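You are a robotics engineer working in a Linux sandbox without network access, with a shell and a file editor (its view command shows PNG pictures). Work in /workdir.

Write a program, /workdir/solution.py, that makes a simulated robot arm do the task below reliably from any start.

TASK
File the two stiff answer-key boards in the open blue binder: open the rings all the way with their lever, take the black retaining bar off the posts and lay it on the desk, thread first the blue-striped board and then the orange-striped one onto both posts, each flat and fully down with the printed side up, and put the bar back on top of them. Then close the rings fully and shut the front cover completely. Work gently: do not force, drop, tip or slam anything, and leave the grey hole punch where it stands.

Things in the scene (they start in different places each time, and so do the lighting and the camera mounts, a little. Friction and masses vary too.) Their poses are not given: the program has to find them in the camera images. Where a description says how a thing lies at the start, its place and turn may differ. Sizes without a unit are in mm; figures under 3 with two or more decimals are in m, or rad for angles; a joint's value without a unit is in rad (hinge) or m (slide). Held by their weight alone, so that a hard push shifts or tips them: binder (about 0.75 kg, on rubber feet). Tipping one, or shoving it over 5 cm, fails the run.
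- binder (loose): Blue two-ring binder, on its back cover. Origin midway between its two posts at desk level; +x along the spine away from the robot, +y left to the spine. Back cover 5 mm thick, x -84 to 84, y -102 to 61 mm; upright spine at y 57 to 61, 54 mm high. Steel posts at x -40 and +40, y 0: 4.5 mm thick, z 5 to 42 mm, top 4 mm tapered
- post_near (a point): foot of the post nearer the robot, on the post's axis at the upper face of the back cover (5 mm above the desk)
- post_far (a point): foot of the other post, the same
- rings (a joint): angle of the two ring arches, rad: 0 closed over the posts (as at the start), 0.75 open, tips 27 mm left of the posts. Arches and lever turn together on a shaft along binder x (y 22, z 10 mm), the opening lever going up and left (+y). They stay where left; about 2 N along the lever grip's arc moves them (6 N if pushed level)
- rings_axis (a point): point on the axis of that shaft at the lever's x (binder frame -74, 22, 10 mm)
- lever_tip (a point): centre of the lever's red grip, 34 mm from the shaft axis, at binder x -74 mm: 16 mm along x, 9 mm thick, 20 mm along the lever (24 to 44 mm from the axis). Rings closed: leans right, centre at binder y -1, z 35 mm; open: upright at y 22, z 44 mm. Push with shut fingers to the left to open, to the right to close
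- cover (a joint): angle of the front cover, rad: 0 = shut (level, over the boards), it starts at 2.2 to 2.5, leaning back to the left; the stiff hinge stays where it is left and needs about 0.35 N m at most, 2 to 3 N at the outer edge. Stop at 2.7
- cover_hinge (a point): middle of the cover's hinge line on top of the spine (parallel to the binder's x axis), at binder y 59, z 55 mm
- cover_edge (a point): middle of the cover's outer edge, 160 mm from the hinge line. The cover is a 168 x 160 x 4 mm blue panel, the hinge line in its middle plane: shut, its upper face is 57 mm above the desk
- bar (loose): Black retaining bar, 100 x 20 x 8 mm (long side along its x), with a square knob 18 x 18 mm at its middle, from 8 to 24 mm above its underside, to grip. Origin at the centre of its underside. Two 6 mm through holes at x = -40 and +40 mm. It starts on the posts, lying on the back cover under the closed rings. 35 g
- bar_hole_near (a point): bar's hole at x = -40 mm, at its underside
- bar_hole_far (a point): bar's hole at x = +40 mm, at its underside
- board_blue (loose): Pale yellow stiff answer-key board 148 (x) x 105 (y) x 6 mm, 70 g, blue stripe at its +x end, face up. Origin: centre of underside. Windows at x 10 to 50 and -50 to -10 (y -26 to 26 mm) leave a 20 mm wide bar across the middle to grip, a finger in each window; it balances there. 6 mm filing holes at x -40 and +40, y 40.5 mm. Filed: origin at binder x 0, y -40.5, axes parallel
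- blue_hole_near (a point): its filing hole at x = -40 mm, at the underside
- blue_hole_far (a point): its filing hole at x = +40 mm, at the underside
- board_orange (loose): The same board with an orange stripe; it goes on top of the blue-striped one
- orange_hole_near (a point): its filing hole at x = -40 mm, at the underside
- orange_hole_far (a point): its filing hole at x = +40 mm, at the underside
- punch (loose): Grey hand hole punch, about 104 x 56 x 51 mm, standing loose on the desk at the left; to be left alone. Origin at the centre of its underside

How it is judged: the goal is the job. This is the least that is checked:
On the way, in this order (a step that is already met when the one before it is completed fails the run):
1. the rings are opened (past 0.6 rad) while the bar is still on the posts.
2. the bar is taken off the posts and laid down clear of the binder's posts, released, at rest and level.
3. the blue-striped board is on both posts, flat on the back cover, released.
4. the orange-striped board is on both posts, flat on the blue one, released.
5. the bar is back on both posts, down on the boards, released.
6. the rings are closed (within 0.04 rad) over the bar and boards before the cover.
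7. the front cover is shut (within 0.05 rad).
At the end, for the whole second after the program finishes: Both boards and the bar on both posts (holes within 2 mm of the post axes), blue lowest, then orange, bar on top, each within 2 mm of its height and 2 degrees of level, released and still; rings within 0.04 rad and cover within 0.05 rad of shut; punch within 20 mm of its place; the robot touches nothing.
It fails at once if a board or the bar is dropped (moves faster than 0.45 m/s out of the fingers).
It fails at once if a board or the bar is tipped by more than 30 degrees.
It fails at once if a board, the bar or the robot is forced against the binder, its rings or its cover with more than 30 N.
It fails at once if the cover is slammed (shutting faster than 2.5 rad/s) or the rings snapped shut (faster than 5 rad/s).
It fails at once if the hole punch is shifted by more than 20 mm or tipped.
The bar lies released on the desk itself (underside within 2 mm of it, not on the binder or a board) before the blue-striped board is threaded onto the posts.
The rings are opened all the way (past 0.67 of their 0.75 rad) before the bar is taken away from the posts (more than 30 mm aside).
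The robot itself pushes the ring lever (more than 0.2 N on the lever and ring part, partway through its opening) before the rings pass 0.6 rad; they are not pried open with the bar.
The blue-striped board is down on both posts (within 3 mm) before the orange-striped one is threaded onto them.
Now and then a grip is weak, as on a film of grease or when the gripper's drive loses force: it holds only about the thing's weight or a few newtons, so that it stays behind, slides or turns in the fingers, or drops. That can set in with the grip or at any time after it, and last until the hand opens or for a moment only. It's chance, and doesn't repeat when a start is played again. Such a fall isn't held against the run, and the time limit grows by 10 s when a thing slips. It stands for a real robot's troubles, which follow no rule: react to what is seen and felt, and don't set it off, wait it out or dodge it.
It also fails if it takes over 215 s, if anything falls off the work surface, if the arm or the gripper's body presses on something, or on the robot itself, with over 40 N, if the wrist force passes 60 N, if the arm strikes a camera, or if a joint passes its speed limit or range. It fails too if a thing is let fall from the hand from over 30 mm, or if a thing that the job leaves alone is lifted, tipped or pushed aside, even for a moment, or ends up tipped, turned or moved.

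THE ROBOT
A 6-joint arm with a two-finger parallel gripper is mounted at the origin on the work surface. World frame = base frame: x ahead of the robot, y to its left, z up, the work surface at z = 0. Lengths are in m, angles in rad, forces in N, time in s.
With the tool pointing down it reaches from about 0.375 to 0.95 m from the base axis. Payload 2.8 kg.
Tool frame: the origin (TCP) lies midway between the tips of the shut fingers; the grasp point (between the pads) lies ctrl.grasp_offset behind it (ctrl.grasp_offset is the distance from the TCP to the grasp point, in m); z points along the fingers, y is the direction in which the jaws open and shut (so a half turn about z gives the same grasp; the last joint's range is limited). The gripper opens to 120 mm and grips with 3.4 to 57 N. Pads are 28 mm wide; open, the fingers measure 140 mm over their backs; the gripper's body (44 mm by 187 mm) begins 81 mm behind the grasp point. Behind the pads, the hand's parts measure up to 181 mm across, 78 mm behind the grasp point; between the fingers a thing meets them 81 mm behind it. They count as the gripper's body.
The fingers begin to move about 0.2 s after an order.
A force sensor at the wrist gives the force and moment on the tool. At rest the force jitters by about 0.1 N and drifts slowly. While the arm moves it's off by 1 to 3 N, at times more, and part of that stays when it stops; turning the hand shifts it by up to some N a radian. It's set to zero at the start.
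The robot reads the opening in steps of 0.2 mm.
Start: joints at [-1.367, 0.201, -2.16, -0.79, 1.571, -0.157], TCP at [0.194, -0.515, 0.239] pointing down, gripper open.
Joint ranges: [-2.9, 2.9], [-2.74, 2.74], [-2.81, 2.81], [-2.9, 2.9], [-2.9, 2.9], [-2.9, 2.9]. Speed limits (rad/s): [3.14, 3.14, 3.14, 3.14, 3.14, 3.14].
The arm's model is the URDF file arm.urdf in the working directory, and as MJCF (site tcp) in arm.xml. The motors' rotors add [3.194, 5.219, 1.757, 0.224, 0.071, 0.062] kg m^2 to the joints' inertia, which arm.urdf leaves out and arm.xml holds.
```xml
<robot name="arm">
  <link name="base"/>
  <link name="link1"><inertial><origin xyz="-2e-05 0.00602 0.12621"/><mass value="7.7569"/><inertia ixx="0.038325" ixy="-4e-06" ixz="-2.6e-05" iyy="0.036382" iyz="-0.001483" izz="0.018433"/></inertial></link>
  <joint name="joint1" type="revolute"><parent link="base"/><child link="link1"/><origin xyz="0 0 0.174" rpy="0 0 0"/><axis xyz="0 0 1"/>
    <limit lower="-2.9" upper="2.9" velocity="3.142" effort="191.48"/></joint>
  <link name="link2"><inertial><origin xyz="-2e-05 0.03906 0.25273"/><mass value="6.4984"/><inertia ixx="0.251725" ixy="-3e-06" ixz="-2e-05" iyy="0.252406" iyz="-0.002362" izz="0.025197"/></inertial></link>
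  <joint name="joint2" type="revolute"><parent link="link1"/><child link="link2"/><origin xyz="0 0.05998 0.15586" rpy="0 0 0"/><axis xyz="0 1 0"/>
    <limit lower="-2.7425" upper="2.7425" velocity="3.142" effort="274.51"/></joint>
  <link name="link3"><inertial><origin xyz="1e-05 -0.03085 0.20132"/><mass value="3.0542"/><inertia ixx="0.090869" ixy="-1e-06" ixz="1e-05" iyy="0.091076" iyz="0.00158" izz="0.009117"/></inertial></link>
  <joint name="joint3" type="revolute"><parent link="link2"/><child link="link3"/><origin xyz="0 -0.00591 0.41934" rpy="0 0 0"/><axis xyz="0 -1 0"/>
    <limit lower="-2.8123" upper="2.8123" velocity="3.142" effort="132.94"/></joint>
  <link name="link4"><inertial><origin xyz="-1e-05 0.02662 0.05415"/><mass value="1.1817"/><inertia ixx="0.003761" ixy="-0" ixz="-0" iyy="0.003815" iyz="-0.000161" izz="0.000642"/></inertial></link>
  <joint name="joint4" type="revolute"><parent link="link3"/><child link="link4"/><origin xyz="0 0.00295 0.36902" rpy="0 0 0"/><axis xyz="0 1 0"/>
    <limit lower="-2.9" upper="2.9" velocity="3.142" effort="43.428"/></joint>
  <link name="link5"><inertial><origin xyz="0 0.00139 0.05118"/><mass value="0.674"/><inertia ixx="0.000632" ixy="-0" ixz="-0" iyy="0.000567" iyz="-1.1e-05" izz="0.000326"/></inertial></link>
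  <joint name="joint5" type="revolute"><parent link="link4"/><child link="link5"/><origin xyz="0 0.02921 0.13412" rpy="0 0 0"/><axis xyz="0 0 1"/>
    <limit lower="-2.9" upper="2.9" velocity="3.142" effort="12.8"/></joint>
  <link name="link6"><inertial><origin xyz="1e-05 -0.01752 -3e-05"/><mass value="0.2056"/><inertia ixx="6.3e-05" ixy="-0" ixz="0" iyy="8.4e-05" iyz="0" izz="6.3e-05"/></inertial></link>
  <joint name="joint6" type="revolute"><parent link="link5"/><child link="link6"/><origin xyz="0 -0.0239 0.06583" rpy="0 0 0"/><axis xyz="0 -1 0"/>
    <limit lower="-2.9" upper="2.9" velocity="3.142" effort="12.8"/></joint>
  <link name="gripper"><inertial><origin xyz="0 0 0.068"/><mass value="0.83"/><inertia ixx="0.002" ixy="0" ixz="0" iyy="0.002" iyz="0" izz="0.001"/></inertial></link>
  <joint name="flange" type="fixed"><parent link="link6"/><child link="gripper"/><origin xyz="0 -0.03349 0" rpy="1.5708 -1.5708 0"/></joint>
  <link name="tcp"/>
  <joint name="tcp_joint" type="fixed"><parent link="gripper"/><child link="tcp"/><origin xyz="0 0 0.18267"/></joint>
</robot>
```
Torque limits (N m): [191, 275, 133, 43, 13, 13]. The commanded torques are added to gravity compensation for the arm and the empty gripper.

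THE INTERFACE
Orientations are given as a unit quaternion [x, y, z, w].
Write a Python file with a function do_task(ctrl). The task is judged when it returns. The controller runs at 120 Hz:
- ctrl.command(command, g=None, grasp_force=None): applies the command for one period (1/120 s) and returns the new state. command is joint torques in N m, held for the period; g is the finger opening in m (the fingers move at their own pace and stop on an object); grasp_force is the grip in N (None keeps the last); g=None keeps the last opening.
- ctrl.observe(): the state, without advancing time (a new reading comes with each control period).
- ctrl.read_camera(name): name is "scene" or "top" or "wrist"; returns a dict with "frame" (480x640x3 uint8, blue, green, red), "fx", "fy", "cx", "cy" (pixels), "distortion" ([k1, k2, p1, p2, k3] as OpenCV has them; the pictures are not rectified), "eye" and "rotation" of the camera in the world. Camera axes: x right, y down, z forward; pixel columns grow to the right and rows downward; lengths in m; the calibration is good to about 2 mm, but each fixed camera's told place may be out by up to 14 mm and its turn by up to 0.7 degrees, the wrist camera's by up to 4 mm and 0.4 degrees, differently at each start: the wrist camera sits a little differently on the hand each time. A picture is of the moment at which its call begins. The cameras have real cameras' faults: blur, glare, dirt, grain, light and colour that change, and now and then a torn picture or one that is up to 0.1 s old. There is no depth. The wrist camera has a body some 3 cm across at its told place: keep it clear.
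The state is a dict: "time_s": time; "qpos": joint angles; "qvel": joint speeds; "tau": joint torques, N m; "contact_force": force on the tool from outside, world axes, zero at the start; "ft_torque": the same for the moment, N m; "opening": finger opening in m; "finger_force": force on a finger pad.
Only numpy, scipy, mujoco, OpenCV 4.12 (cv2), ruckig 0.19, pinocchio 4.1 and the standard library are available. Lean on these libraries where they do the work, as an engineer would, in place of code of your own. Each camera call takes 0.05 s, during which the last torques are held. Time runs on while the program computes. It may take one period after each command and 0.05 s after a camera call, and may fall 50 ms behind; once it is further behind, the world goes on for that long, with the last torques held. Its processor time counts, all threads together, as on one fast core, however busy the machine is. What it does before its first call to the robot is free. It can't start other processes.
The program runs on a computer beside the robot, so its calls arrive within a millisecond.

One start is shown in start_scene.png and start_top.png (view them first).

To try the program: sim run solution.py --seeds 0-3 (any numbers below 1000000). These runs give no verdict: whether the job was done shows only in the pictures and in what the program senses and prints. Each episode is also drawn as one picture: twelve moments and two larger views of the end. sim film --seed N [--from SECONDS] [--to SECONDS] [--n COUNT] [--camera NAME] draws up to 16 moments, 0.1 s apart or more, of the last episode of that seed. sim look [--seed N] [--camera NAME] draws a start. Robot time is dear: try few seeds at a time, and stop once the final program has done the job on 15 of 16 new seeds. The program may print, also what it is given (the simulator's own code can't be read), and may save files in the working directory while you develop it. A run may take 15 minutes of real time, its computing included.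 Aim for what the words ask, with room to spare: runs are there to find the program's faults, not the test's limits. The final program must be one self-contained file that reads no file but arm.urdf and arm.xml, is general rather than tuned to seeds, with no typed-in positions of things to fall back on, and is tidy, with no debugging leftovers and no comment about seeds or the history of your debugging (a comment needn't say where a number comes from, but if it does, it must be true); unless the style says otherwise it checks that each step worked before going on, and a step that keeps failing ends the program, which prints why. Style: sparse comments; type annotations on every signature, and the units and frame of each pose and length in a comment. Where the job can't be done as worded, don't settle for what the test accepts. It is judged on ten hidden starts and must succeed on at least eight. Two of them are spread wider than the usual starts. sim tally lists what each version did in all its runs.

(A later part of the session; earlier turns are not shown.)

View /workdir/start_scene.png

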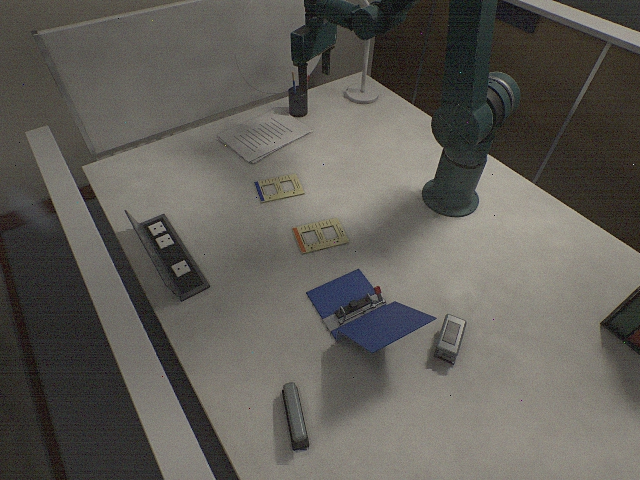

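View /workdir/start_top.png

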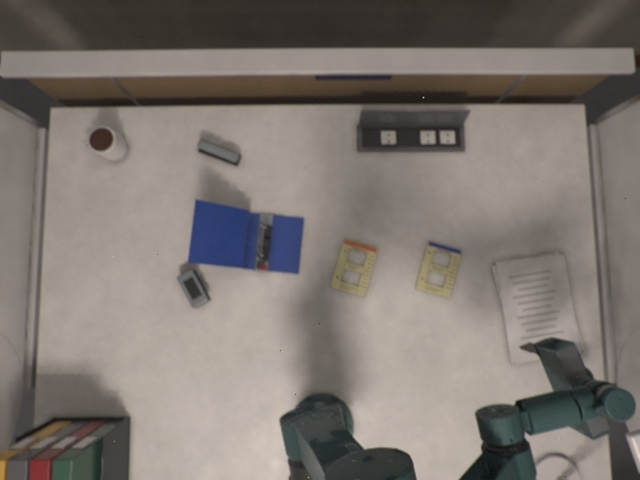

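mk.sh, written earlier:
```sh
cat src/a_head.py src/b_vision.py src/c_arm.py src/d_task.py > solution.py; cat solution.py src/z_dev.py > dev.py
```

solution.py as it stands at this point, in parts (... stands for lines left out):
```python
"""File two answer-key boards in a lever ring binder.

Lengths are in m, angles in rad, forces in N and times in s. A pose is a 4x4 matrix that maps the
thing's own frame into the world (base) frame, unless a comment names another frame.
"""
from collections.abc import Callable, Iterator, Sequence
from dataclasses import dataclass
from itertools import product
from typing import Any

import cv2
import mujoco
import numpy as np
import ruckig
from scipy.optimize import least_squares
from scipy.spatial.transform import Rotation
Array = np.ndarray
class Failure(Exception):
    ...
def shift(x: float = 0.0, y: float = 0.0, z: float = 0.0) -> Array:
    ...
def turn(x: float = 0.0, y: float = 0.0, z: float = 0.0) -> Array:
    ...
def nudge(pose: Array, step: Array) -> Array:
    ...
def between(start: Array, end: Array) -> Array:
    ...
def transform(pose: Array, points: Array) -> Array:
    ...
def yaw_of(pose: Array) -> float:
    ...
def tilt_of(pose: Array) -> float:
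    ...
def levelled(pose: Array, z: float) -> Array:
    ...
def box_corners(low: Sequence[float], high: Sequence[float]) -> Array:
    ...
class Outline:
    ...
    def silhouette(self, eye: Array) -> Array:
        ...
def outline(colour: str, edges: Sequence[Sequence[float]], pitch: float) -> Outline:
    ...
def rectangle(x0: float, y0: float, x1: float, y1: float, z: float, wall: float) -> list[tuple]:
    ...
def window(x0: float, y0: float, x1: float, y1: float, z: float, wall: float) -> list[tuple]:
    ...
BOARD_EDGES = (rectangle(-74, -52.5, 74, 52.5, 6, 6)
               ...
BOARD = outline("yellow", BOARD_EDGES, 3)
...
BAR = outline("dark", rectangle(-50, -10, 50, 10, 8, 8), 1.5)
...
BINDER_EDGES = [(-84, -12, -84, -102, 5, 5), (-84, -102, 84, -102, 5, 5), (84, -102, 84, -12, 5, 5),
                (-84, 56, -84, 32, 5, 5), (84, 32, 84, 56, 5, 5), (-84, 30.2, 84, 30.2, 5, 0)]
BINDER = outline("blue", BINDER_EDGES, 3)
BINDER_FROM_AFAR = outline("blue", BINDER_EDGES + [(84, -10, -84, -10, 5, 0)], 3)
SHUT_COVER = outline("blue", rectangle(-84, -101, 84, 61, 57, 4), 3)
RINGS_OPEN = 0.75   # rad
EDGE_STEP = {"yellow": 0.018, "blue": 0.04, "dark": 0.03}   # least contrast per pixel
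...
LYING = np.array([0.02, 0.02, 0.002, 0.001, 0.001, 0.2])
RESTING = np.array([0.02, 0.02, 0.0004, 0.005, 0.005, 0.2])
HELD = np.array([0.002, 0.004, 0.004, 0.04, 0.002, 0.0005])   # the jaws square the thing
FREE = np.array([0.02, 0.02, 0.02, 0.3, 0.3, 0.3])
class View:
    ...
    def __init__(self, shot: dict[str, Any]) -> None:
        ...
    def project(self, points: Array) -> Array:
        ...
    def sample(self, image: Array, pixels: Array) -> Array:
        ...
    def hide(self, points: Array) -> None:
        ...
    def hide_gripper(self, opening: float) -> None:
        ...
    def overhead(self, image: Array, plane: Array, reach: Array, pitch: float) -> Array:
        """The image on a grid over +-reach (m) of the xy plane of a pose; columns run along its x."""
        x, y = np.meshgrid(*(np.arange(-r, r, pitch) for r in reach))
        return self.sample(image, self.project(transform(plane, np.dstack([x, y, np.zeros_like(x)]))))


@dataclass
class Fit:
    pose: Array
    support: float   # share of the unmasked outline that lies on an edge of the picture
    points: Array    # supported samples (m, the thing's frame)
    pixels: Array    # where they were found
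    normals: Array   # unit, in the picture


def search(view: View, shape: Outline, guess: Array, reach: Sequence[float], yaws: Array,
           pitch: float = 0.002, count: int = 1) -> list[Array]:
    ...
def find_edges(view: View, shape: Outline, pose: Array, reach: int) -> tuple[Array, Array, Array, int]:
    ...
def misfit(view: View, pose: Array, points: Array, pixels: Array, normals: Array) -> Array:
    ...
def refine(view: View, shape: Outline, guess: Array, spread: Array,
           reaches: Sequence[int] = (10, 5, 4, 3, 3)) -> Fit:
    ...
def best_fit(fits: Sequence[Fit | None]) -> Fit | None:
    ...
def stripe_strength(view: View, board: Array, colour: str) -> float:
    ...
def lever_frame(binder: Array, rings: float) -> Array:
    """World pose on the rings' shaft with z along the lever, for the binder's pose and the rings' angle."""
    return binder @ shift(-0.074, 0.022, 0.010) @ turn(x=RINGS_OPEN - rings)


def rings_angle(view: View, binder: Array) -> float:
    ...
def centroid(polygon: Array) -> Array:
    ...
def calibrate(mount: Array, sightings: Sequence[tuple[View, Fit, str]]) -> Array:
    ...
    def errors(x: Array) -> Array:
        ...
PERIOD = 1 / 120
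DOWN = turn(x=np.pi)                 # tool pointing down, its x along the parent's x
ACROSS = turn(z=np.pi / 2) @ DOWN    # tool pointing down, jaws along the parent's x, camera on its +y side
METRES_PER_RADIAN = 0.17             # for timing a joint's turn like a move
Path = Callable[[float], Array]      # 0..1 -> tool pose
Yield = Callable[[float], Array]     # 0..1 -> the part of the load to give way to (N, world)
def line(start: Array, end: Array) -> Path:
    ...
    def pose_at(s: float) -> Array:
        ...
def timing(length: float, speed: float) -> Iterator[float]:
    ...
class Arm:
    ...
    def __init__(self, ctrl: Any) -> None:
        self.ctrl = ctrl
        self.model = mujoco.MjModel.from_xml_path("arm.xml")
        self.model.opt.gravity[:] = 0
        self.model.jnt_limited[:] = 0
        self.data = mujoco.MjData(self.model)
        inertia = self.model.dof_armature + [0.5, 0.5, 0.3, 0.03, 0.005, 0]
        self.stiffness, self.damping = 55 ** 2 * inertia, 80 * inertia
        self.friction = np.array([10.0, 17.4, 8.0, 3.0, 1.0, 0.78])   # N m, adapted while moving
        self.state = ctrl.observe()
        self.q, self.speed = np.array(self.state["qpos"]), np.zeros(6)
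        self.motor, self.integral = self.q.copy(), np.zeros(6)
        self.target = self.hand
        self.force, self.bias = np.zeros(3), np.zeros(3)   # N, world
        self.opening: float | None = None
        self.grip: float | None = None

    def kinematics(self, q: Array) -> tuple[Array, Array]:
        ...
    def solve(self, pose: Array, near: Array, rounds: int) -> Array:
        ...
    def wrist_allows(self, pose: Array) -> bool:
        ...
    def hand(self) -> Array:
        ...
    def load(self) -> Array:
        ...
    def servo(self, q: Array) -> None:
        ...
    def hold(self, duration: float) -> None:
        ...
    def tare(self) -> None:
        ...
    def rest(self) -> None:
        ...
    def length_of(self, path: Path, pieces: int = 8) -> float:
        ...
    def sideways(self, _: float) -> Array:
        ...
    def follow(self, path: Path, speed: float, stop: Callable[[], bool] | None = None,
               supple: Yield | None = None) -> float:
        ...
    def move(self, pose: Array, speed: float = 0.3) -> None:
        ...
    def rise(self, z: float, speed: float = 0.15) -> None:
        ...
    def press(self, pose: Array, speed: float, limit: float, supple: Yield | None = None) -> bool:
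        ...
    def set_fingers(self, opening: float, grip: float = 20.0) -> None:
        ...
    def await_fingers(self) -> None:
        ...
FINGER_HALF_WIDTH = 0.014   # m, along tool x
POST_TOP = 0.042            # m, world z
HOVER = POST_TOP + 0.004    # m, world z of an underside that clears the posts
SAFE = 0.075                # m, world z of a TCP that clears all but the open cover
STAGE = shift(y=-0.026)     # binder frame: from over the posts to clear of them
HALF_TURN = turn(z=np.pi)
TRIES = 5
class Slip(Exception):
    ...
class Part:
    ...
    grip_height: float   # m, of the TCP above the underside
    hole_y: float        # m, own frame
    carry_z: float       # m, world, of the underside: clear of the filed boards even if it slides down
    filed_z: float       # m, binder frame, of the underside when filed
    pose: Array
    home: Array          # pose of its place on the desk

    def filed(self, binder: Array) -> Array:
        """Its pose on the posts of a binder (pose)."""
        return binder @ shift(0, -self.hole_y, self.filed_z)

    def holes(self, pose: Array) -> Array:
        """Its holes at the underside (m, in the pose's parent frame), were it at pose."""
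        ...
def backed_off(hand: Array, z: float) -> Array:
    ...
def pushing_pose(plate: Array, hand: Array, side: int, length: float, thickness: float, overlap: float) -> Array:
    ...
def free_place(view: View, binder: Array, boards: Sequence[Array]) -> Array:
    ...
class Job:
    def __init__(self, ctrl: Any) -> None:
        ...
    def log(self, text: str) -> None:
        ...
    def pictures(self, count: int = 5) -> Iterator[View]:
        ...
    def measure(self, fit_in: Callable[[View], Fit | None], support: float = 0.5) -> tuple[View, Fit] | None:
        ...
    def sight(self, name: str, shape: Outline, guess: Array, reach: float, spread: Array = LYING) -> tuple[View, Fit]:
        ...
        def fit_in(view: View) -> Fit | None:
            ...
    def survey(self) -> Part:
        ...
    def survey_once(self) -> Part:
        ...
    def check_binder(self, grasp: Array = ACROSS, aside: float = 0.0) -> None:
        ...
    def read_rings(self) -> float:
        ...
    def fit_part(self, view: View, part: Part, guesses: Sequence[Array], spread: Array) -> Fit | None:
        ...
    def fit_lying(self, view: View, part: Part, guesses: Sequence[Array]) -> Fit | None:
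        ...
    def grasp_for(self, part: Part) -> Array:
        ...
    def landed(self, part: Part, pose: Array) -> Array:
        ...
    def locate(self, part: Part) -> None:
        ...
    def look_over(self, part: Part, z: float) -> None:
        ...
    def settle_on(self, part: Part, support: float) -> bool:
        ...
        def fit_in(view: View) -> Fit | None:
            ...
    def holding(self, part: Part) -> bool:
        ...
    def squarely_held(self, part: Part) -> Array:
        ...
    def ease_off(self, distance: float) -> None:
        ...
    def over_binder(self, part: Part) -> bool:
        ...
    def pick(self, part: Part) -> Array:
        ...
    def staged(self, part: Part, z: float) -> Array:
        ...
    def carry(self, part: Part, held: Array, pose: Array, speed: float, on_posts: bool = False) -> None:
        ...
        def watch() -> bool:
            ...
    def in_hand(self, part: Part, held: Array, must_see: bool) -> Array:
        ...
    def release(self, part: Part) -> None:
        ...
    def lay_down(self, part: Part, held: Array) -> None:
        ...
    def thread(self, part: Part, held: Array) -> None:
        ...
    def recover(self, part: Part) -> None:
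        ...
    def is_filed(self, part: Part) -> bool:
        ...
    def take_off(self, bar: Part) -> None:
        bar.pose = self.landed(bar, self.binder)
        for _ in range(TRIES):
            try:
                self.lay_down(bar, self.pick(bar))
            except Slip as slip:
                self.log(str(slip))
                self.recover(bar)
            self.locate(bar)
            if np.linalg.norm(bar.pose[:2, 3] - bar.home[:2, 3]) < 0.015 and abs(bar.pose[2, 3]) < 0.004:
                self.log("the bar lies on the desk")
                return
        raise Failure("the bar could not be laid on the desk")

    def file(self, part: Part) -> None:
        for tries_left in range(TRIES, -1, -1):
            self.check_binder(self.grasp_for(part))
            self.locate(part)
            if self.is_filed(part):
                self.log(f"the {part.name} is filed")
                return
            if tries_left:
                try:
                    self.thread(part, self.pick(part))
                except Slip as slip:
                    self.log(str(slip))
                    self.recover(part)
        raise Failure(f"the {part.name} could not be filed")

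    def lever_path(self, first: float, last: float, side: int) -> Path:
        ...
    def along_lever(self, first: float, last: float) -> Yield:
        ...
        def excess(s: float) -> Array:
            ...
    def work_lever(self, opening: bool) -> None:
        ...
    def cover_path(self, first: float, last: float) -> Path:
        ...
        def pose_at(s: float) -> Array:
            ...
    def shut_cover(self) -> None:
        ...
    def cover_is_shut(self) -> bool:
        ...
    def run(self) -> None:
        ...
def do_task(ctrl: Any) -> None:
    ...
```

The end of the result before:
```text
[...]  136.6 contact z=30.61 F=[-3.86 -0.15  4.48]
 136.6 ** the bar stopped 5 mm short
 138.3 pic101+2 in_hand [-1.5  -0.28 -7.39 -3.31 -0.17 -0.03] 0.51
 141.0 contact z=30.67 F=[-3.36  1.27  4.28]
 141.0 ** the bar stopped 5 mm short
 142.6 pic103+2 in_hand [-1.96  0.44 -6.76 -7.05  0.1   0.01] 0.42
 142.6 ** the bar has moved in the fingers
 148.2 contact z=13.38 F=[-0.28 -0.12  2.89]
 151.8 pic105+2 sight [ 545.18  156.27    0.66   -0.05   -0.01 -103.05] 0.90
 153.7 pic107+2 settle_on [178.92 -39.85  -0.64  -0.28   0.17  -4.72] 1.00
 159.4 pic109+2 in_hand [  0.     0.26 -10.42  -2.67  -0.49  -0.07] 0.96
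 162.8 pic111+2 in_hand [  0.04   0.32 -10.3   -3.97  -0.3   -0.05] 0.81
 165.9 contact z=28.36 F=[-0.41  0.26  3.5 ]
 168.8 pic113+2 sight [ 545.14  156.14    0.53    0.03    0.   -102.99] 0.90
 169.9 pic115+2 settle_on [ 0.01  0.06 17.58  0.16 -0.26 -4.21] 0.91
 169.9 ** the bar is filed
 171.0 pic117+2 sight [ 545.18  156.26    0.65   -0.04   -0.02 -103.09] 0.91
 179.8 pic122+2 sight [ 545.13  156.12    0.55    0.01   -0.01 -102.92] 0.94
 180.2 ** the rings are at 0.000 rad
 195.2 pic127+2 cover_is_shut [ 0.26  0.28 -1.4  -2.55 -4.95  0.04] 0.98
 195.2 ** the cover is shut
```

```bash
cd /workdir; python3 - <<'E'
def rep(s,a,b):
    assert a in s,a
    return s.replace(a,b)
s=open('src/d_task.py').read()
s=rep(s,'''                try:
                    self.thread(part, self.pick(part))
''','''                # A stray bar may lean unseen, so it is squared on the desk first.
                place = self.thread if part.stripe or part.is_home() else self.lay_down
                try:
                    place(part, self.pick(part))
''')
s=rep(s,'if np.linalg.norm(bar.pose[:2, 3] - bar.home[:2, 3]) < 0.015 and abs(bar.pose[2, 3]) < 0.004:','if bar.is_home():')
s=rep(s,'    def filed(self','''    def is_home(self) -> bool:
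        return bool(np.abs((self.pose - self.home)[:3, 3] / [0.015, 0.015, 0.004]).max() < 1)

    def filed(self''')
open('src/d_task.py','w').write(s)
E
sh mk.sh; sed -n '/^# -* vision/,$p' solution.py | sed -n '1,75p'; sed -n '/^# -* task/,$p' solution.py | head -330
```

```bash
cd /workdir; sed -n '/^# -* task/,$p' solution.py | tail -n +331; awk 'length>120' solution.py; wc -l solution.py
```

```text
# ---------------------------------------------------------------- vision

@dataclass
class Outline:
    """Samples along a thing's upper edges (m, the thing's frame)."""
    colour: str       # picture channel that is higher on the thing than beside it
    points: Array
    normals: Array    # level, outward
    walls: Array      # height of the wall below each sample
    rough: "Outline | None" = None   # to use in its place while the pose is uncertain

    def silhouette(self, eye: Array) -> Array:
        """The samples, lowered to the wall's foot where it faces the eye (m, the thing's frame)."""
        facing = np.sum((eye - self.points) * self.normals, axis=1) > 0
        return self.points - np.outer(facing * self.walls, [0, 0, 1])


def outline(colour: str, edges: Sequence[Sequence[float]], pitch: float) -> Outline:
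    """Edges are (x0, y0, x1, y1, z, wall height) in mm, the thing on their left; pitch in mm."""
    rows = []
    for x0, y0, x1, y1, z, wall in edges:
        length = np.hypot(x1 - x0, y1 - y0)
        dx, dy = (x1 - x0) / length, (y1 - y0) / length
        for s in np.linspace(2, length - 2, int(length / pitch)):
            rows.append([x0 + s * dx, y0 + s * dy, z, dy, -dx, 0, wall])
    table = np.array(rows)
    return Outline(colour, table[:, :3] / 1000, table[:, 3:6], table[:, 6] / 1000)


def rectangle(x0: float, y0: float, x1: float, y1: float, z: float, wall: float) -> list[tuple]:
    """Edges for outline() (mm, the thing's frame)."""
    corners = [(x0, y0), (x1, y0), (x1, y1), (x0, y1)]
    return [(*corners[i - 1], *corners[i], z, wall) for i in range(4)]


def window(x0: float, y0: float, x1: float, y1: float, z: float, wall: float) -> list[tuple]:
    """Edges of a cut-out (mm, the thing's frame)."""
    return rectangle(x1, y0, x0, y1, z, wall)


BOARD_EDGES = (rectangle(-74, -52.5, 74, 52.5, 6, 6)
               + window(10, -26, 50, 26, 6, 6) + window(-50, -26, -10, 26, 6, 6))
BOARD = outline("yellow", BOARD_EDGES, 3)
# Until the fit is close, the stripe's own edges are too easily taken for the board's +x edge.
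BOARD.rough = outline("yellow", [edge for edge in BOARD_EDGES if not edge[0] == edge[2] == 74], 3)
BAR = outline("dark", rectangle(-50, -10, 50, 10, 8, 8), 1.5)
# A steel plate hides the blue of the back cover from y = -10 to 30 mm.
BINDER_EDGES = [(-84, -12, -84, -102, 5, 5), (-84, -102, 84, -102, 5, 5), (84, -102, 84, -12, 5, 5),
                (-84, 56, -84, 32, 5, 5), (84, 32, 84, 56, 5, 5), (-84, 30.2, 84, 30.2, 5, 0)]
BINDER = outline("blue", BINDER_EDGES, 3)
BINDER_FROM_AFAR = outline("blue", BINDER_EDGES + [(84, -10, -84, -10, 5, 0)], 3)
SHUT_COVER = outline("blue", rectangle(-84, -101, 84, 61, 57, 4), 3)

RINGS_OPEN = 0.75   # rad
EDGE_STEP = {"yellow": 0.018, "blue": 0.04, "dark": 0.03}   # least contrast per pixel

# Standard deviations of a fit's prior: (m, m, m, rad, rad, rad) in the thing's frame.
LYING = np.array([0.02, 0.02, 0.002, 0.001, 0.001, 0.2])
RESTING = np.array([0.02, 0.02, 0.0004, 0.005, 0.005, 0.2])
HELD = np.array([0.002, 0.004, 0.004, 0.04, 0.002, 0.0005])   # the jaws square the thing
FREE = np.array([0.02, 0.02, 0.02, 0.3, 0.3, 0.3])


class View:
    """One picture, as log colour ratios, with the camera's pose."""

    def __init__(self, shot: dict[str, Any]) -> None:
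        self.matrix = np.array([[shot["fx"], 0, shot["cx"]], [0, shot["fy"], shot["cy"]], [0, 0, 1]])
        self.pose = shift(*shot["eye"])
        self.pose[:3, :3] = Rotation.from_quat(shot["rotation"]).as_matrix()
        self.hand = np.eye(4)
        frame = cv2.GaussianBlur(cv2.medianBlur(shot["frame"], 3).astype(np.float32), (0, 0), 0.8)
        maps = cv2.initUndistortRectifyMap(self.matrix, np.asarray(shot["distortion"], float), None,
                                           self.matrix, frame.shape[1::-1], cv2.CV_32FC1)
        frame = cv2.remap(frame, *maps, cv2.INTER_LINEAR, borderMode=cv2.BORDER_REPLICATE)
# ---------------------------------------------------------------- task

FINGER_HALF_WIDTH = 0.014   # m, along tool x
POST_TOP = 0.042            # m, world z
HOVER = POST_TOP + 0.004    # m, world z of an underside that clears the posts
SAFE = 0.075                # m, world z of a TCP that clears all but the open cover
STAGE = shift(y=-0.026)     # binder frame: from over the posts to clear of them
HALF_TURN = turn(z=np.pi)
TRIES = 5


class Slip(Exception):
    """A thing is not in the fingers as it should be."""


@dataclass
class Part:
    name: str
    shape: Outline
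    stripe: str | None   # picture channel of the stripe
    width: float         # m, between the fingers
    grip_height: float   # m, of the TCP above the underside
    hole_y: float        # m, own frame
    carry_z: float       # m, world, of the underside: clear of the filed boards even if it slides down
    filed_z: float       # m, binder frame, of the underside when filed
    pose: Array
    home: Array          # pose of its place on the desk

    def is_home(self) -> bool:
        return bool(np.abs((self.pose - self.home)[:3, 3] / [0.015, 0.015, 0.004]).max() < 1)

    def filed(self, binder: Array) -> Array:
        """Its pose on the posts of a binder (pose)."""
        return binder @ shift(0, -self.hole_y, self.filed_z)

    def holes(self, pose: Array) -> Array:
        """Its holes at the underside (m, in the pose's parent frame), were it at pose."""
        return transform(pose, np.array([[-0.04, self.hole_y, 0], [0.04, self.hole_y, 0]]))


def backed_off(hand: Array, z: float) -> Array:
    """A tool pose drawn back along the fingers to height z (m, world)."""
    return hand @ shift(z=(z - hand[2, 3]) / hand[2, 2])


def pushing_pose(plate: Array, hand: Array, side: int, length: float, thickness: float, overlap: float) -> Array:
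    """Tool pose, turned as hand, whose shut fingers touch a hinged plate to push it along side * its y.

    The plate's pose has x on the hinge and z along the plate. The fingers reach overlap past its
    free edge; length, thickness and overlap are in m.
    """
    edge = transform(plate, np.array([0, -side * thickness / 2, length]))
    tip_leads = side * hand[:3, 2] @ plate[:3, 1] > 0
    corner = edge + overlap * (-plate[:3, 2] if tip_leads else hand[:3, 2])
    pose = hand.copy()
    pose[:3, 3] = corner - side * FINGER_HALF_WIDTH * hand[:3, 0]
    return pose


def free_place(view: View, binder: Array, boards: Sequence[Array]) -> Array:
    """Binder-frame pose for the bar on bare desk, in reach and off the boards' way, given their poses."""
    reach, pitch = np.array([0.35, 0.35]), 0.004   # m, binder frame
    plan = cv2.GaussianBlur(view.overhead(view.channels["dark"], binder, reach, pitch), (0, 0), 1.2)
    clutter = cv2.dilate(np.hypot(*np.gradient(plan)), np.ones((19, 35)))
    stage = transform(binder, np.array([0, -0.066, 0]))
    ways = np.vstack([np.linspace(board[:3, 3], stage, 30) for board in boards])
    costs = {}
    for x, y in product(np.arange(-0.26, 0.261, 0.02), np.arange(-0.3, -0.039, 0.02)):
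        ends = transform(binder, np.array([[x + dx, y, 0] for dx in (-0.05, 0, 0.05)]))
        beside_binder = abs(x) > 0.155 or y < -0.15
        off_way = np.linalg.norm(ends[:, None] - ways, axis=2).min() > 0.11
        if beside_binder and off_way and 0.41 < np.hypot(*ends[1, :2]) < 0.85:
            column, row = ((np.array([x, y]) + reach) / pitch).astype(int)
            costs[x, y] = np.hypot(x, y) + 10 * max(clutter[row, column] - 0.02, 0)
    if not costs:
        raise Failure("there is no free place on the desk for the bar")
    return shift(*min(costs, key=costs.get))


class Job:
    def __init__(self, ctrl: Any) -> None:
        self.ctrl = ctrl
        self.arm = Arm(ctrl)
        self.arm.rest()
        self.mount = np.linalg.inv(self.arm.hand) @ View(ctrl.read_camera("wrist")).pose   # tool frame
        self.binder = np.eye(4)
        self.boards: list[Part] = []
        self.rings_zero = 0.0   # rad, the reading of the closed rings
        self.grasp = ACROSS   # the tool's turn in the frame of the thing being handled

    def log(self, text: str) -> None:
        print(f"{self.arm.state['time_s']:6.1f} s  {text}")

    # ------------------------------------------------------------ looking

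    def pictures(self, count: int = 5) -> Iterator[View]:
        """Wrist pictures from where the arm is, taken as they are asked for."""
        self.arm.rest()
        for _ in range(count):
            state = self.ctrl.observe()
            view = View(self.ctrl.read_camera("wrist"))
            view.hand = self.arm.kinematics(state["qpos"])[0]
            view.pose = view.hand @ self.mount
            view.hide_gripper(state["opening"])
            yield view

    def measure(self, fit_in: Callable[[View], Fit | None], support: float = 0.5) -> tuple[View, Fit] | None:
        """A well supported fit that two pictures agree on."""
        fits: list[Fit] = []
        for view in self.pictures():
            fit = fit_in(view)
            if fit is None or fit.support < support:
                continue
            for other in fits:
                step = between(fit.pose, other.pose)
                if np.abs(step / [0.0006, 0.0006, 0.0015, 0.03, 0.03, 0.01]).max() < 1:
                    fit.pose = nudge(fit.pose, step / 2)
                    return view, fit
            fits.append(fit)
        return None

    def sight(self, name: str, shape: Outline, guess: Array, reach: float, spread: Array = LYING) -> tuple[View, Fit]:
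        """Measure a thing that lies within reach (m) of the pose guess."""
        yaws = np.linspace(-4 * reach, 4 * reach, 11)

        def fit_in(view: View) -> Fit | None:
            starts = [guess, *search(view, shape, guess, (reach, reach), yaws)]
            return best_fit([refine(view, shape, start, spread) for start in starts])

        result = self.measure(fit_in, 0.65)
        if result is None:
            raise Failure(f"the wrist camera cannot make out the {name}")
        return result

    def survey(self) -> Part:
        """Find the binder and the boards, calibrate the wrist camera, and return the bar."""
        start = self.arm.target
        for _ in range(2):
            try:
                return self.survey_once()
            except Failure as failure:
                self.log(f"{failure}; looking again")
                self.arm.rise(start[2, 3])
                self.arm.move(start)
                self.arm.rest()
        return self.survey_once()

    def survey_once(self) -> Part:
        top = View(self.ctrl.read_camera("top"))
        workspace, extent = shift(x=0.6), (0.25, 0.55)   # m, world
        binder = search(top, BINDER_FROM_AFAR, workspace, extent, np.arange(-0.9, 0.91, 0.06), 0.003)[0]
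        boards = search(top, BOARD, workspace, extent, np.arange(-1.57, 1.57, 0.08), 0.003, 2)
        boards.sort(key=lambda pose: pose[1, 3])
        bar_place = free_place(top, binder, boards)

        sightings, found = [], {}
        rough = LYING * [1, 1, 3, 8, 8, 1]
        tours = [[(0.13, -1.6), (0.05, -1.6), (0.05, -0.2), (0.05, 1.2), (0.13, 1.2)], [(0.11, 1.5)]]   # m, rad
        for index, (pose, tour) in enumerate(zip(boards, tours)):
            for stop, (z, yaw) in enumerate(tour):
                self.arm.move(shift(*pose[:2, 3], z) @ turn(z=yaw) @ DOWN)
                view, fit = self.sight("board", BOARD, pose, 0.012 if stop else 0.05, rough)
                sightings.append((view, fit, f"board {index}"))
                pose = levelled(fit.pose, 0.0)
            colour, pose = max(product(("blue", "red"), (pose, pose @ HALF_TURN)),
                               key=lambda guess: stripe_strength(view, guess[1], guess[0]))
            found[colour] = pose
        if len(found) < 2:
            raise Failure("the boards' stripes cannot be told apart")

        self.arm.move(binder @ shift(0, -0.06, 0.12) @ ACROSS)
        view, fit = self.sight("binder", BINDER, binder, 0.05, rough)
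        sightings.append((view, fit, "binder"))
        self.binder = levelled(fit.pose, 0.0)
        self.mount = calibrate(self.mount, sightings)
        self.check_binder()
        self.boards = [Part(name, BOARD, stripe, width=0.020, grip_height=0.001, hole_y=0.0405, carry_z=0.024,
                            filed_z=z, pose=found[stripe], home=found[stripe])
                       for name, stripe, z in (("blue board", "blue", 0.005), ("orange board", "red", 0.011))]
        return Part("bar", BAR, None, width=0.018, grip_height=0.011, hole_y=0.0, carry_z=0.035,
                    filed_z=0.017, pose=self.binder, home=self.binder @ bar_place)

    def check_binder(self, grasp: Array = ACROSS, aside: float = 0.0) -> None:
        """Measure the binder anew from the side that it is worked from, aside (m) along its x."""
        self.arm.rise(SAFE)
        self.arm.move(self.binder @ shift(aside, -0.04, SAFE) @ grasp)
        for reach in (0.012, 0.05):
            try:
                fit = self.sight("binder", BINDER, levelled(self.binder, 0.0), reach)[1]
            except Failure:
                continue
            self.binder = levelled(fit.pose, fit.pose[2, 3])
            return
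        self.log("the binder is hidden; keeping its last measured pose")

    def read_rings(self) -> float:
        """The rings' angle (rad), from another viewpoint if glare hides the lever."""
        for aside in (0.0, -0.035, 0.02):
            self.check_binder(aside=aside)
            angles = [rings_angle(view, self.binder) for view in self.pictures(3)]
            if not np.isnan(angles).all():
                return float(np.nanmedian(angles)) - self.rings_zero
        raise Failure("the wrist camera cannot make out the lever")

    def fit_part(self, view: View, part: Part, guesses: Sequence[Array], spread: Array) -> Fit | None:
        """The best fit from any of the guessed poses that shows the part's stripe."""
        fits = [refine(view, part.shape, guess, spread) for guess in guesses]
        return best_fit([fit for fit in fits if not part.stripe or stripe_strength(view, fit.pose, part.stripe) > 0.15])

    def fit_lying(self, view: View, part: Part, guesses: Sequence[Array]) -> Fit | None:
        """Fit a part as lying flat, unless it is a board and clearly leans; the bar is too narrow to tell."""
        flat = self.fit_part(view, part, [self.landed(part, pose) for pose in guesses],
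                             LYING if part.stripe else RESTING)
        free = self.fit_part(view, part, guesses, FREE) if part.stripe else None
        return free if flat is None or (free and len(free.points) > 1.15 * len(flat.points)) else flat

    def grasp_for(self, part: Part) -> Array:
        """The tool's turn in the part's frame: camera on the holes' side where the wrist allows."""
        allowed = all(self.arm.wrist_allows(pose @ ACROSS) for pose in (part.pose, part.home))
        return ACROSS if allowed else HALF_TURN @ ACROSS

    def landed(self, part: Part, pose: Array) -> Array:
        """The part's pose were it let down from pose onto the desk, the back cover or a board."""
        z = 0.0
        if np.all(np.abs(between(self.binder, pose)[:2] + [0, 0.0205]) < [0.084, 0.0815]):
            z = 0.005
        for board in self.boards:
            if board is not part and np.all(np.abs(between(board.pose, pose)[:2]) < [0.074, 0.0525]):
                z = max(z, board.pose[2, 3] + 0.006)
        return levelled(pose, z)

    def locate(self, part: Part) -> None:
        """Measure the part where it is believed to lie, and look along its way if it is not there."""
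        self.arm.set_fingers(part.width + 0.018)
        if self.settle_on(part, 0.6):
            return
        self.log(f"looking for the {part.name}")
        stage = self.staged(part, 0.0)
        for near in (part.pose, stage, shift(*(part.home - stage)[:3, 3] / 2) @ stage, part.home):
            part.pose = near = self.landed(part, near)
            self.look_over(part, 0.14)
            leans = (0.0, 0.2, 0.4) if part.stripe else (0.0,)   # rad; a board can lean on the posts
            fits = []
            for view in self.pictures(2):
                guesses = [pose for lean in leans
                           for pose in search(view, part.shape, near @ shift(z=0.05 * lean) @ turn(x=lean),
                                              (0.1, 0.1), np.arange(-0.8, 0.81, 0.06), count=2)]
                fits.append(self.fit_lying(view, part, guesses))
            best = best_fit(fits)
            if best and best.support > 0.35:
                part.pose = best.pose
                if self.settle_on(part, 0.4):
                    return
        raise Failure(f"the {part.name} cannot be found")

    def look_over(self, part: Part, z: float) -> None:
        """Bring the TCP to height z (m, world) with the part in full view, the bar from straight above."""
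        self.arm.rise(SAFE)
        back = 0.0 if part.stripe and z <= SAFE else -0.06   # m, along tool x
        self.arm.move(levelled(part.pose, z) @ self.grasp_for(part) @ shift(x=back))

    def settle_on(self, part: Part, support: float) -> bool:
        """Update the part's pose from the wrist camera, if it lies near that pose."""
        def fit_in(view: View) -> Fit | None:
            coarse = search(view, part.shape, part.pose, (0.01, 0.01), np.linspace(-0.06, 0.06, 5))
            return self.fit_lying(view, part, [part.pose, *coarse])

        self.look_over(part, SAFE)
        result = self.measure(fit_in, support)
        if result:
            part.pose = result[1].pose
        return result is not None

    # ------------------------------------------------------------ carrying

    def holding(self, part: Part) -> bool:
        return abs(self.arm.state["opening"] - part.width) < 0.003

    def squarely_held(self, part: Part) -> Array:
        """The part's pose in the tool frame after a true grip."""
        return np.linalg.inv(shift(z=part.grip_height) @ self.grasp)

    def ease_off(self, distance: float) -> None:
        """Draw the fingers back to distance (m) from what they press on."""
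        arm = self.arm
        arm.move(arm.target @ shift(z=between(arm.target, arm.hand)[2] - distance), 0.01)

    def over_binder(self, part: Part) -> bool:
        """Whether any of the part is near the posts or rings."""
        points = transform(np.linalg.inv(self.binder) @ part.pose, part.shape.points)   # m, binder frame
        return bool(np.any((np.abs(points[:, 0]) < 0.1) & (points[:, 1] > -0.015) & (points[:, 1] < 0.07)))

    def pick(self, part: Part) -> Array:
        """Grip the part and lift it clear; returns its pose in the tool frame."""
        arm = self.arm
        self.grasp = self.grasp_for(part)
        leaning = tilt_of(part.pose) > 0.07
        on_desk = not leaning and part.pose[2, 3] < 0.003
        if not leaning:
            part.pose = levelled(part.pose, part.pose[2, 3])
        grip = part.pose @ shift(z=part.grip_height) @ self.grasp
        arm.set_fingers(part.width + 0.018)
        arm.move(backed_off(grip, SAFE))
        arm.await_fingers()
        arm.tare()
        if arm.press(grip @ shift(z=-0.016), 0.07, 6.0):
            raise Slip(f"the fingers met something on the way to the {part.name}")
        deepest = grip @ shift(z=0.003) if on_desk and part.stripe else grip   # a board is gripped by touch
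        if arm.press(grip @ shift(z=-0.003), 0.03, 4.0) or arm.press(deepest, 0.008, 2.5):
            self.ease_off(0.0012)
        else:
            arm.move(grip, 0.02)
        arm.set_fingers(0.0, 35.0)
        arm.await_fingers()
        if not self.holding(part):
            self.release(part)
            raise Slip(f"the fingers missed the {part.name}")

        held = self.squarely_held(part)
        part.pose = arm.target @ held
        if leaning:   # swing it level about its holes, which may be on the posts
            corners = transform(part.pose, part.shape.points - [0, 0, part.shape.points[0, 2]])
            level = levelled(part.pose, corners[:, 2].max())
            level[:2, 3] += (part.holes(part.pose) - part.holes(level)).mean(axis=0)[:2]
            self.carry(part, held, level, 0.03)
        near_posts = self.over_binder(part)
        z = max(HOVER if near_posts else part.carry_z, part.pose[2, 3] + 0.005)
        self.carry(part, held, levelled(part.pose, z), 0.03 if near_posts else 0.06, on_posts=near_posts)
        if near_posts:
            self.carry(part, held, self.staged(part, z), 0.08)
```

```text
        return held

    def staged(self, part: Part, z: float) -> Array:
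        """The part's pose at height z (m, world), lined up with the posts and just clear of them."""
        return levelled(part.filed(self.binder) @ STAGE, z)

    def carry(self, part: Part, held: Array, pose: Array, speed: float, on_posts: bool = False) -> None:
        """Take the part, at held in the tool frame, straight to a pose at speed (m/s)."""
        arm = self.arm
        path = line(arm.target, pose @ np.linalg.inv(held))
        lost_at: list[Array] = []

        def watch() -> bool:
            if not lost_at and not self.holding(part):
                lost_at.append(arm.target @ held)
            return on_posts and (bool(lost_at) or np.linalg.norm(arm.load) > 6)

        done = arm.follow(path, speed, watch, arm.sideways if on_posts else None)
        part.pose = self.landed(part, lost_at[0]) if lost_at else arm.target @ held
        if lost_at:
            raise Slip(f"the {part.name} slipped out of the fingers")
        if done < 1:
            raise Slip(f"the {part.name} is caught")

    def in_hand(self, part: Part, held: Array, must_see: bool) -> Array:
        """Measure the part's pose in the tool frame, starting from held."""
        result = self.measure(lambda view: self.fit_part(view, part, [view.hand @ held], HELD), 0.4)
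        if not self.holding(part):
            part.pose = self.landed(part, part.pose)
            raise Slip(f"the {part.name} slipped out of the fingers")
        if result is None:
            if must_see:
                raise Slip(f"the {part.name} is not seen in the fingers")
            return held
        seen = np.linalg.inv(result[0].hand) @ result[1].pose
        if np.abs(between(self.squarely_held(part), seen) / [0.003, 0.005, 0.004, 0.06, 0.06, 0.06]).max() > 1:
            raise Slip(f"the {part.name} has moved in the fingers")
        step = between(held, seen)
        noise = [0.0012, 0.0012, 0.0015, 0.025, 0.025, 0.025]   # m, rad: within this the grip is truer than the fit
        return nudge(held, step * (np.abs(step) > noise))

    def release(self, part: Part) -> None:
        """Let go with the weight off the fingertips, which would drag what they touch."""
        arm = self.arm
        self.ease_off(0.0009)
        arm.set_fingers(part.width + 0.016)
        arm.await_fingers()
        arm.rise(SAFE, 0.1)

    def lay_down(self, part: Part, held: Array) -> None:
        """Set the part, at held in the tool frame, on its place on the desk."""
        arm = self.arm
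        self.carry(part, held, levelled(part.home, part.carry_z), 0.15)
        down = levelled(part.home, 0.0) @ np.linalg.inv(held)
        arm.tare()
        if not arm.press(shift(z=0.008) @ down, 0.03, 3.0):
            arm.press(shift(z=-0.004) @ down, 0.01, 2.5)
        part.pose = levelled(part.home, 0.0)
        self.release(part)

    def thread(self, part: Part, held: Array) -> None:
        """Lower the part, at held in the tool frame, down both posts and let go."""
        arm = self.arm
        filed = part.filed(self.binder)
        held = self.in_hand(part, held, must_see=True)
        self.carry(part, held, self.staged(part, max(part.pose[2, 3], part.carry_z)), 0.15)
        self.carry(part, held, self.staged(part, HOVER), 0.1)
        for dx, dy in ((0, 0), (0, 0.0015), (0, -0.0015), (0.0015, 0), (-0.0015, 0)):   # m, binder frame
            aim = filed @ shift(dx, dy)
            self.carry(part, held, levelled(aim, HOVER), 0.08)
            seen = self.in_hand(part, held, must_see=bool(dx or dy))
            if not np.allclose(seen, held):
                held = seen
                self.carry(part, held, levelled(aim, HOVER), 0.02)
            arm.tare()
            for z, speed in ((POST_TOP - 0.008, 0.01), (filed[2, 3] + 0.003, 0.022), (filed[2, 3] - 0.003, 0.008)):
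                drop = z - (arm.target @ held)[2, 3]
                if arm.press(shift(z=drop) @ arm.target, speed, 3.0, arm.sideways) or not self.holding(part):
                    break
            part.pose = arm.hand @ held
            if part.pose[2, 3] < filed[2, 3] + 0.004 or not self.holding(part):
                part.pose = filed
                self.release(part)
                return
            self.log(f"the {part.name} stopped {1000 * (part.pose[2, 3] - filed[2, 3]):.0f} mm short")
            self.carry(part, held, levelled(part.pose, HOVER), 0.03, on_posts=True)
        raise Slip(f"the {part.name} does not go down the posts")

    def recover(self, part: Part) -> None:
        """Empty the hand, laying down whatever is still in it."""
        if self.holding(part):
            held = self.squarely_held(part)
            try:
                if self.over_binder(part):
                    self.carry(part, held, levelled(part.pose, HOVER + 0.012), 0.03, on_posts=True)
                    self.carry(part, held, self.staged(part, HOVER + 0.012), 0.06)
                self.lay_down(part, held)
                return
            except Slip as slip:
                if self.holding(part):
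                    raise Failure(str(slip)) from slip
        self.arm.rise(SAFE, 0.05)

    # ------------------------------------------------------------ steps

    def is_filed(self, part: Part) -> bool:
        error = part.holes(part.pose) - part.holes(part.filed(self.binder))
        return bool(np.abs(error / [0.0025, 0.0025, 0.004]).max() < 1) and tilt_of(part.pose) < 0.05

    def take_off(self, bar: Part) -> None:
        bar.pose = self.landed(bar, self.binder)
        for _ in range(TRIES):
            try:
                self.lay_down(bar, self.pick(bar))
            except Slip as slip:
                self.log(str(slip))
                self.recover(bar)
            self.locate(bar)
            if bar.is_home():
                self.log("the bar lies on the desk")
                return
        raise Failure("the bar could not be laid on the desk")

    def file(self, part: Part) -> None:
        for tries_left in range(TRIES, -1, -1):
            self.check_binder(self.grasp_for(part))
            self.locate(part)
            if self.is_filed(part):
                self.log(f"the {part.name} is filed")
                return
            if tries_left:
                # A stray bar may lean unseen, so it is squared on the desk first.
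                place = self.thread if part.stripe or part.is_home() else self.lay_down
                try:
                    place(part, self.pick(part))
                except Slip as slip:
                    self.log(str(slip))
                    self.recover(part)
        raise Failure(f"the {part.name} could not be filed")

    def lever_path(self, first: float, last: float, side: int) -> Path:
        """The fingers against the lever as the rings turn between two angles (rad); side 1 opens, -1 closes."""
        lean, overlap = (0.2, 0.0055) if side > 0 else (0.58, 0.007)   # rad, m; closing starts beside the spine
        hand = self.binder @ turn(x=lean) @ ACROSS
        return lambda s: pushing_pose(lever_frame(self.binder, first + s * (last - first)), hand,
                                      side, 0.044, 0.009, overlap)

    def along_lever(self, first: float, last: float) -> Yield:
        """Give way along the lever between two angles (rad): force that way would only shove the binder."""
        def excess(s: float) -> Array:
            rings = first + s * (last - first)
            outward = lever_frame(self.binder, rings)[:3, 2]
            bearing_down = np.interp(rings, [0.45, 0.65], [0.0, 1.2])   # N; on an upright lever it steadies the binder
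            return outward * (self.arm.load @ outward - bearing_down)

        return excess

    def work_lever(self, opening: bool) -> None:
        """Push the lever along its arc to the open or the closed stop."""
        arm = self.arm
        side, goal = (1, RINGS_OPEN) if opening else (-1, 0.0)
        overrun, limit, tolerance = (0.015, 5.0, 0.04) if opening else (0.04, 6.0, 0.02)   # rad, N, rad
        arm.set_fingers(0.0)
        rings = self.read_rings()
        if opening and abs(rings) < 0.04:
            self.rings_zero, rings = rings, 0.0
        for attempt in range(TRIES):
            first, last = rings - side * 0.08, goal + side * (overrun + 0.02 * attempt)
            swing = self.lever_path(first, last, side)
            arm.move(backed_off(swing(0), SAFE))
            arm.tare()
            if not arm.press(swing(0), 0.04, 4.0):
                arm.tare()
                arm.follow(swing, 0.012, lambda: np.linalg.norm(arm.load) > limit + attempt,
                           self.along_lever(first, last))
                arm.hold(0.1)
                arm.move(arm.target @ shift(x=-side * 0.003), 0.03)
            arm.move(backed_off(arm.target, SAFE), 0.1)
            rings = self.read_rings()
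            self.log(f"the rings are at {rings:.3f} rad")
            if side * (goal - rings) < tolerance:
                return
        raise Failure(f"the rings do not {'open' if opening else 'close'} fully")

    def cover_path(self, first: float, last: float) -> Path:
        """The fingers behind the cover's edge as it swings between two angles (rad)."""
        def pose_at(s: float) -> Array:
            angle = first + s * (last - first)
            plate = self.binder @ shift(0, 0.059, 0.055) @ turn(x=np.pi / 2 - angle)
            return pushing_pose(plate, self.binder @ turn(x=0.1 - 0.28 * angle) @ ACROSS, -1, 0.160, 0.004, 0.016)

        return pose_at

    def shut_cover(self) -> None:
        arm = self.arm
        above = 0.25   # m, world z of a TCP that clears the upright cover
        start = 2.65   # rad, behind the cover wherever it leans
        for _ in range(3):
            begin = self.cover_path(start, 0)(0)
            ready = begin @ shift(z=-0.05)
            arm.rise(above, 0.3)
            arm.move(shift(z=above - ready[2, 3]) @ ready)
            arm.move(ready, 0.2)
            arm.tare()
            if not arm.press(begin, 0.06, 5.0):
                if arm.follow(self.cover_path(start, 0.1), 0.08, lambda: np.linalg.norm(arm.load) > 16) == 1:
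                    arm.tare()
                    arm.follow(self.cover_path(0.1, -0.03), 0.009, lambda: arm.load[2] > 4)
                    arm.hold(0.1)
            arm.move(arm.target @ shift(z=-0.04), 0.1)
            if arm.target[2, 3] < 0.12 and self.cover_is_shut():
                self.log("the cover is shut")
                return
        raise Failure("the cover does not shut")

    def cover_is_shut(self) -> bool:
        self.arm.move(self.binder @ shift(0, -0.08, 0.16) @ ACROSS)
        result = self.measure(lambda view: refine(view, SHUT_COVER, self.binder, FREE, (16, 10, 5, 3)))
        return result is not None and tilt_of(result[1].pose) < 0.035

    def run(self) -> None:
        bar = self.survey()
        self.work_lever(opening=True)
        self.take_off(bar)
        for part in (*self.boards, bar):
            self.file(part)
        self.work_lever(opening=False)
        self.shut_cover()


def do_task(ctrl: Any) -> None:
    job = Job(ctrl)
    try:
        job.run()
    except Failure as failure:
        job.log(f"giving up: {failure}")
    job.arm.rest()
        self.channels = {"yellow": yellow, "blue": -yellow, "red": red - green, "dark": -frame[..., 1] / (frame[..., 1].mean() + 1)}
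1085 solution.py
```

```bash
cd /workdir; python3 - <<'E'
def edit(f,pairs):
    s=open(f).read()
    for a,b in pairs:
        assert s.count(a)==1,(a,s.count(a))
        s=s.replace(a,b)
    open(f,'w').write(s)
edit('src/a_head.py',[("unless a comment names another frame.\n","unless a comment names another frame.\nA shift that multiplies a pose from the right is in that pose's frame, from the left in the world's.\n")])
edit('src/b_vision.py',[
('''"red": red - green, "dark"''','''"red": red - green,
                         "dark"'''),
('''    """One picture, as log colour ratios, with the camera's pose."""''','''    """One undistorted picture as colour channels, with the world poses of the camera and the hand."""'''),
('turn(x=RINGS_OPEN - rings)\n','turn(x=RINGS_OPEN - rings)   # m, binder frame\n'),
('class Fit:\n    pose: Array\n','class Fit:\n    pose: Array      # world\n'),
('# height of the wall below','# m, height of the wall below'),
('BOARD_EDGES = (','# Edges in mm, each in its thing\'s frame; the covers\' in the binder\'s.\nBOARD_EDGES = ('),
])
edit('src/c_arm.py',[('self.target = self.hand\n','self.target = self.hand   # commanded tool pose\n'),
('self.opening: float | None = None','self.opening: float | None = None   # m'),('self.grip: float | None = None','self.grip: float | None = None      # N')])
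edit('src/d_task.py',[
('    pose: Array\n    home: Array          # pose of its place on the desk','    pose: Array          # world, as last known\n    home: Array          # world pose of its place on the desk'),
('[0.015, 0.015, 0.004]).max() < 1)','[0.015, 0.015, 0.004]).max() < 1)   # m, world'),
('np.array([0, -0.066, 0]))\n','np.array([0, -0.066, 0]))   # m, world: where a board waits before the posts\n'),
('np.arange(-0.3, -0.039, 0.02)):','np.arange(-0.3, -0.039, 0.02)):   # m, binder frame'),
('        self.binder = np.eye(4)\n','        self.binder = np.eye(4)   # world pose\n'),
('0.03, 0.03, 0.01]).max() < 1:','0.03, 0.03, 0.01]).max() < 1:   # m, rad'),
('''        tours = [[(0.13, -1.6), (0.05, -1.6), (0.05, -0.2), (0.05, 1.2), (0.13, 1.2)], [(0.11, 1.5)]]   # m, rad
''','''        # TCP heights (m) and headings (rad), world; turning over one board shows the camera's true mount.
        tours = [[(0.13, -1.6), (0.05, -1.6), (0.05, -0.2), (0.05, 1.2), (0.13, 1.2)], [(0.11, 1.5)]]
'''),
('shift(0, -0.06, 0.12) @ ACROSS)','shift(0, -0.06, 0.12) @ ACROSS)   # m, binder frame'),
('shift(aside, -0.04, SAFE) @ grasp)','shift(aside, -0.04, SAFE) @ grasp)   # m, binder frame'),
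('for aside in (0.0, -0.035, 0.02):','for aside in (0.0, -0.035, 0.02):   # m, binder x'),
('        z = 0.0\n','        z = 0.0   # m, world; the footprints below are in m, in the binder\'s and the board\'s frames\n'),
('        grip = part.pose @ shift(z=part.grip_height) @ self.grasp\n','        grip = part.pose @ shift(z=part.grip_height) @ self.grasp   # tool pose; its shifts are m along the fingers\n'),
('        down = levelled(part.home, 0.0) @ np.linalg.inv(held)\n','        down = levelled(part.home, 0.0) @ np.linalg.inv(held)   # tool pose; its shifts are m, world z\n'),
('''            for z, speed in ((POST_TOP - 0.008, 0.01), (filed[2, 3] + 0.003, 0.022), (filed[2, 3] - 0.003, 0.008)):
''','''            legs = ((POST_TOP - 0.008, 0.01), (filed[2, 3] + 0.003, 0.022), (filed[2, 3] - 0.003, 0.008))
            for z, speed in legs:   # m, world z of the underside; m/s
'''),
('- part.holes(part.filed(self.binder))\n','- part.holes(part.filed(self.binder))   # m, world\n'),
('turn(x=np.pi / 2 - angle)\n','turn(x=np.pi / 2 - angle)   # m, binder frame\n'),
('shift(0, -0.08, 0.16) @ ACROSS)','shift(0, -0.08, 0.16) @ ACROSS)   # m, binder frame'),
('ready = begin @ shift(z=-0.05)\n','ready = begin @ shift(z=-0.05)   # m, tool frame\n'),
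])
E
sh mk.sh; awk 'length>120' solution.py; sim run solution.py --seeds 100-103 | grep -v drawn
```

```text
seed 100: ran (136.77 s, 0.47 s of it while the program computed)
  peaks (forces smoothed over 0.04 s; joint_speed as a share of its limit): {'wrist_N': 7.78, 'joint_speed': 0.56}
  printed:
      25.8 s  the rings are at 0.745 rad
      30.6 s  the bar slipped out of the fingers
      33.1 s  looking for the bar
      50.2 s  the bar lies on the desk
      72.2 s  the blue board is filed
      91.1 s  the orange board is filed
     109.9 s  the bar is filed
     120.2 s  the rings are at 0.005 rad
     135.1 s  the cover is shut
seed 101: ran (125.67 s, 0.4 s of it while the program computed)
  peaks (forces smoothed over 0.04 s; joint_speed as a share of its limit): {'wrist_N': 7.22, 'joint_speed': 0.56}
  printed:
      25.6 s  the rings are at 0.740 rad
      39.7 s  the bar lies on the desk
      61.4 s  the blue board is filed
      80.0 s  the orange board is filed
      98.9 s  the bar is filed
     109.1 s  the rings are at 0.000 rad
     124.0 s  the cover is shut
seed 102: ran (135.81 s, 0.47 s of it while the program computed)
  peaks (forces smoothed over 0.04 s; joint_speed as a share of its limit): {'wrist_N': 7.29, 'joint_speed': 0.56}
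  printed:
      26.0 s  the rings are at 0.750 rad
      40.0 s  the bar lies on the desk
      59.6 s  the blue board is filed
      80.1 s  the orange board is filed
      88.1 s  the bar slipped out of the fingers
     109.0 s  the bar is filed
     119.2 s  the rings are at 0.005 rad
     134.1 s  the cover is shut
seed 103: ran (123.81 s, 0.45 s of it while the program computed)
  peaks (forces smoothed over 0.04 s; joint_speed as a share of its limit): {'wrist_N': 7.97, 'joint_speed': 0.56}
  printed:
      25.4 s  the rings are at 0.745 rad
      39.7 s  the bar lies on the desk
      58.8 s  the blue board is filed
      78.3 s  the orange board is filed
      97.0 s  the bar is filed
     107.2 s  the rings are at 0.005 rad
     122.1 s  the cover is shut
4 run
```

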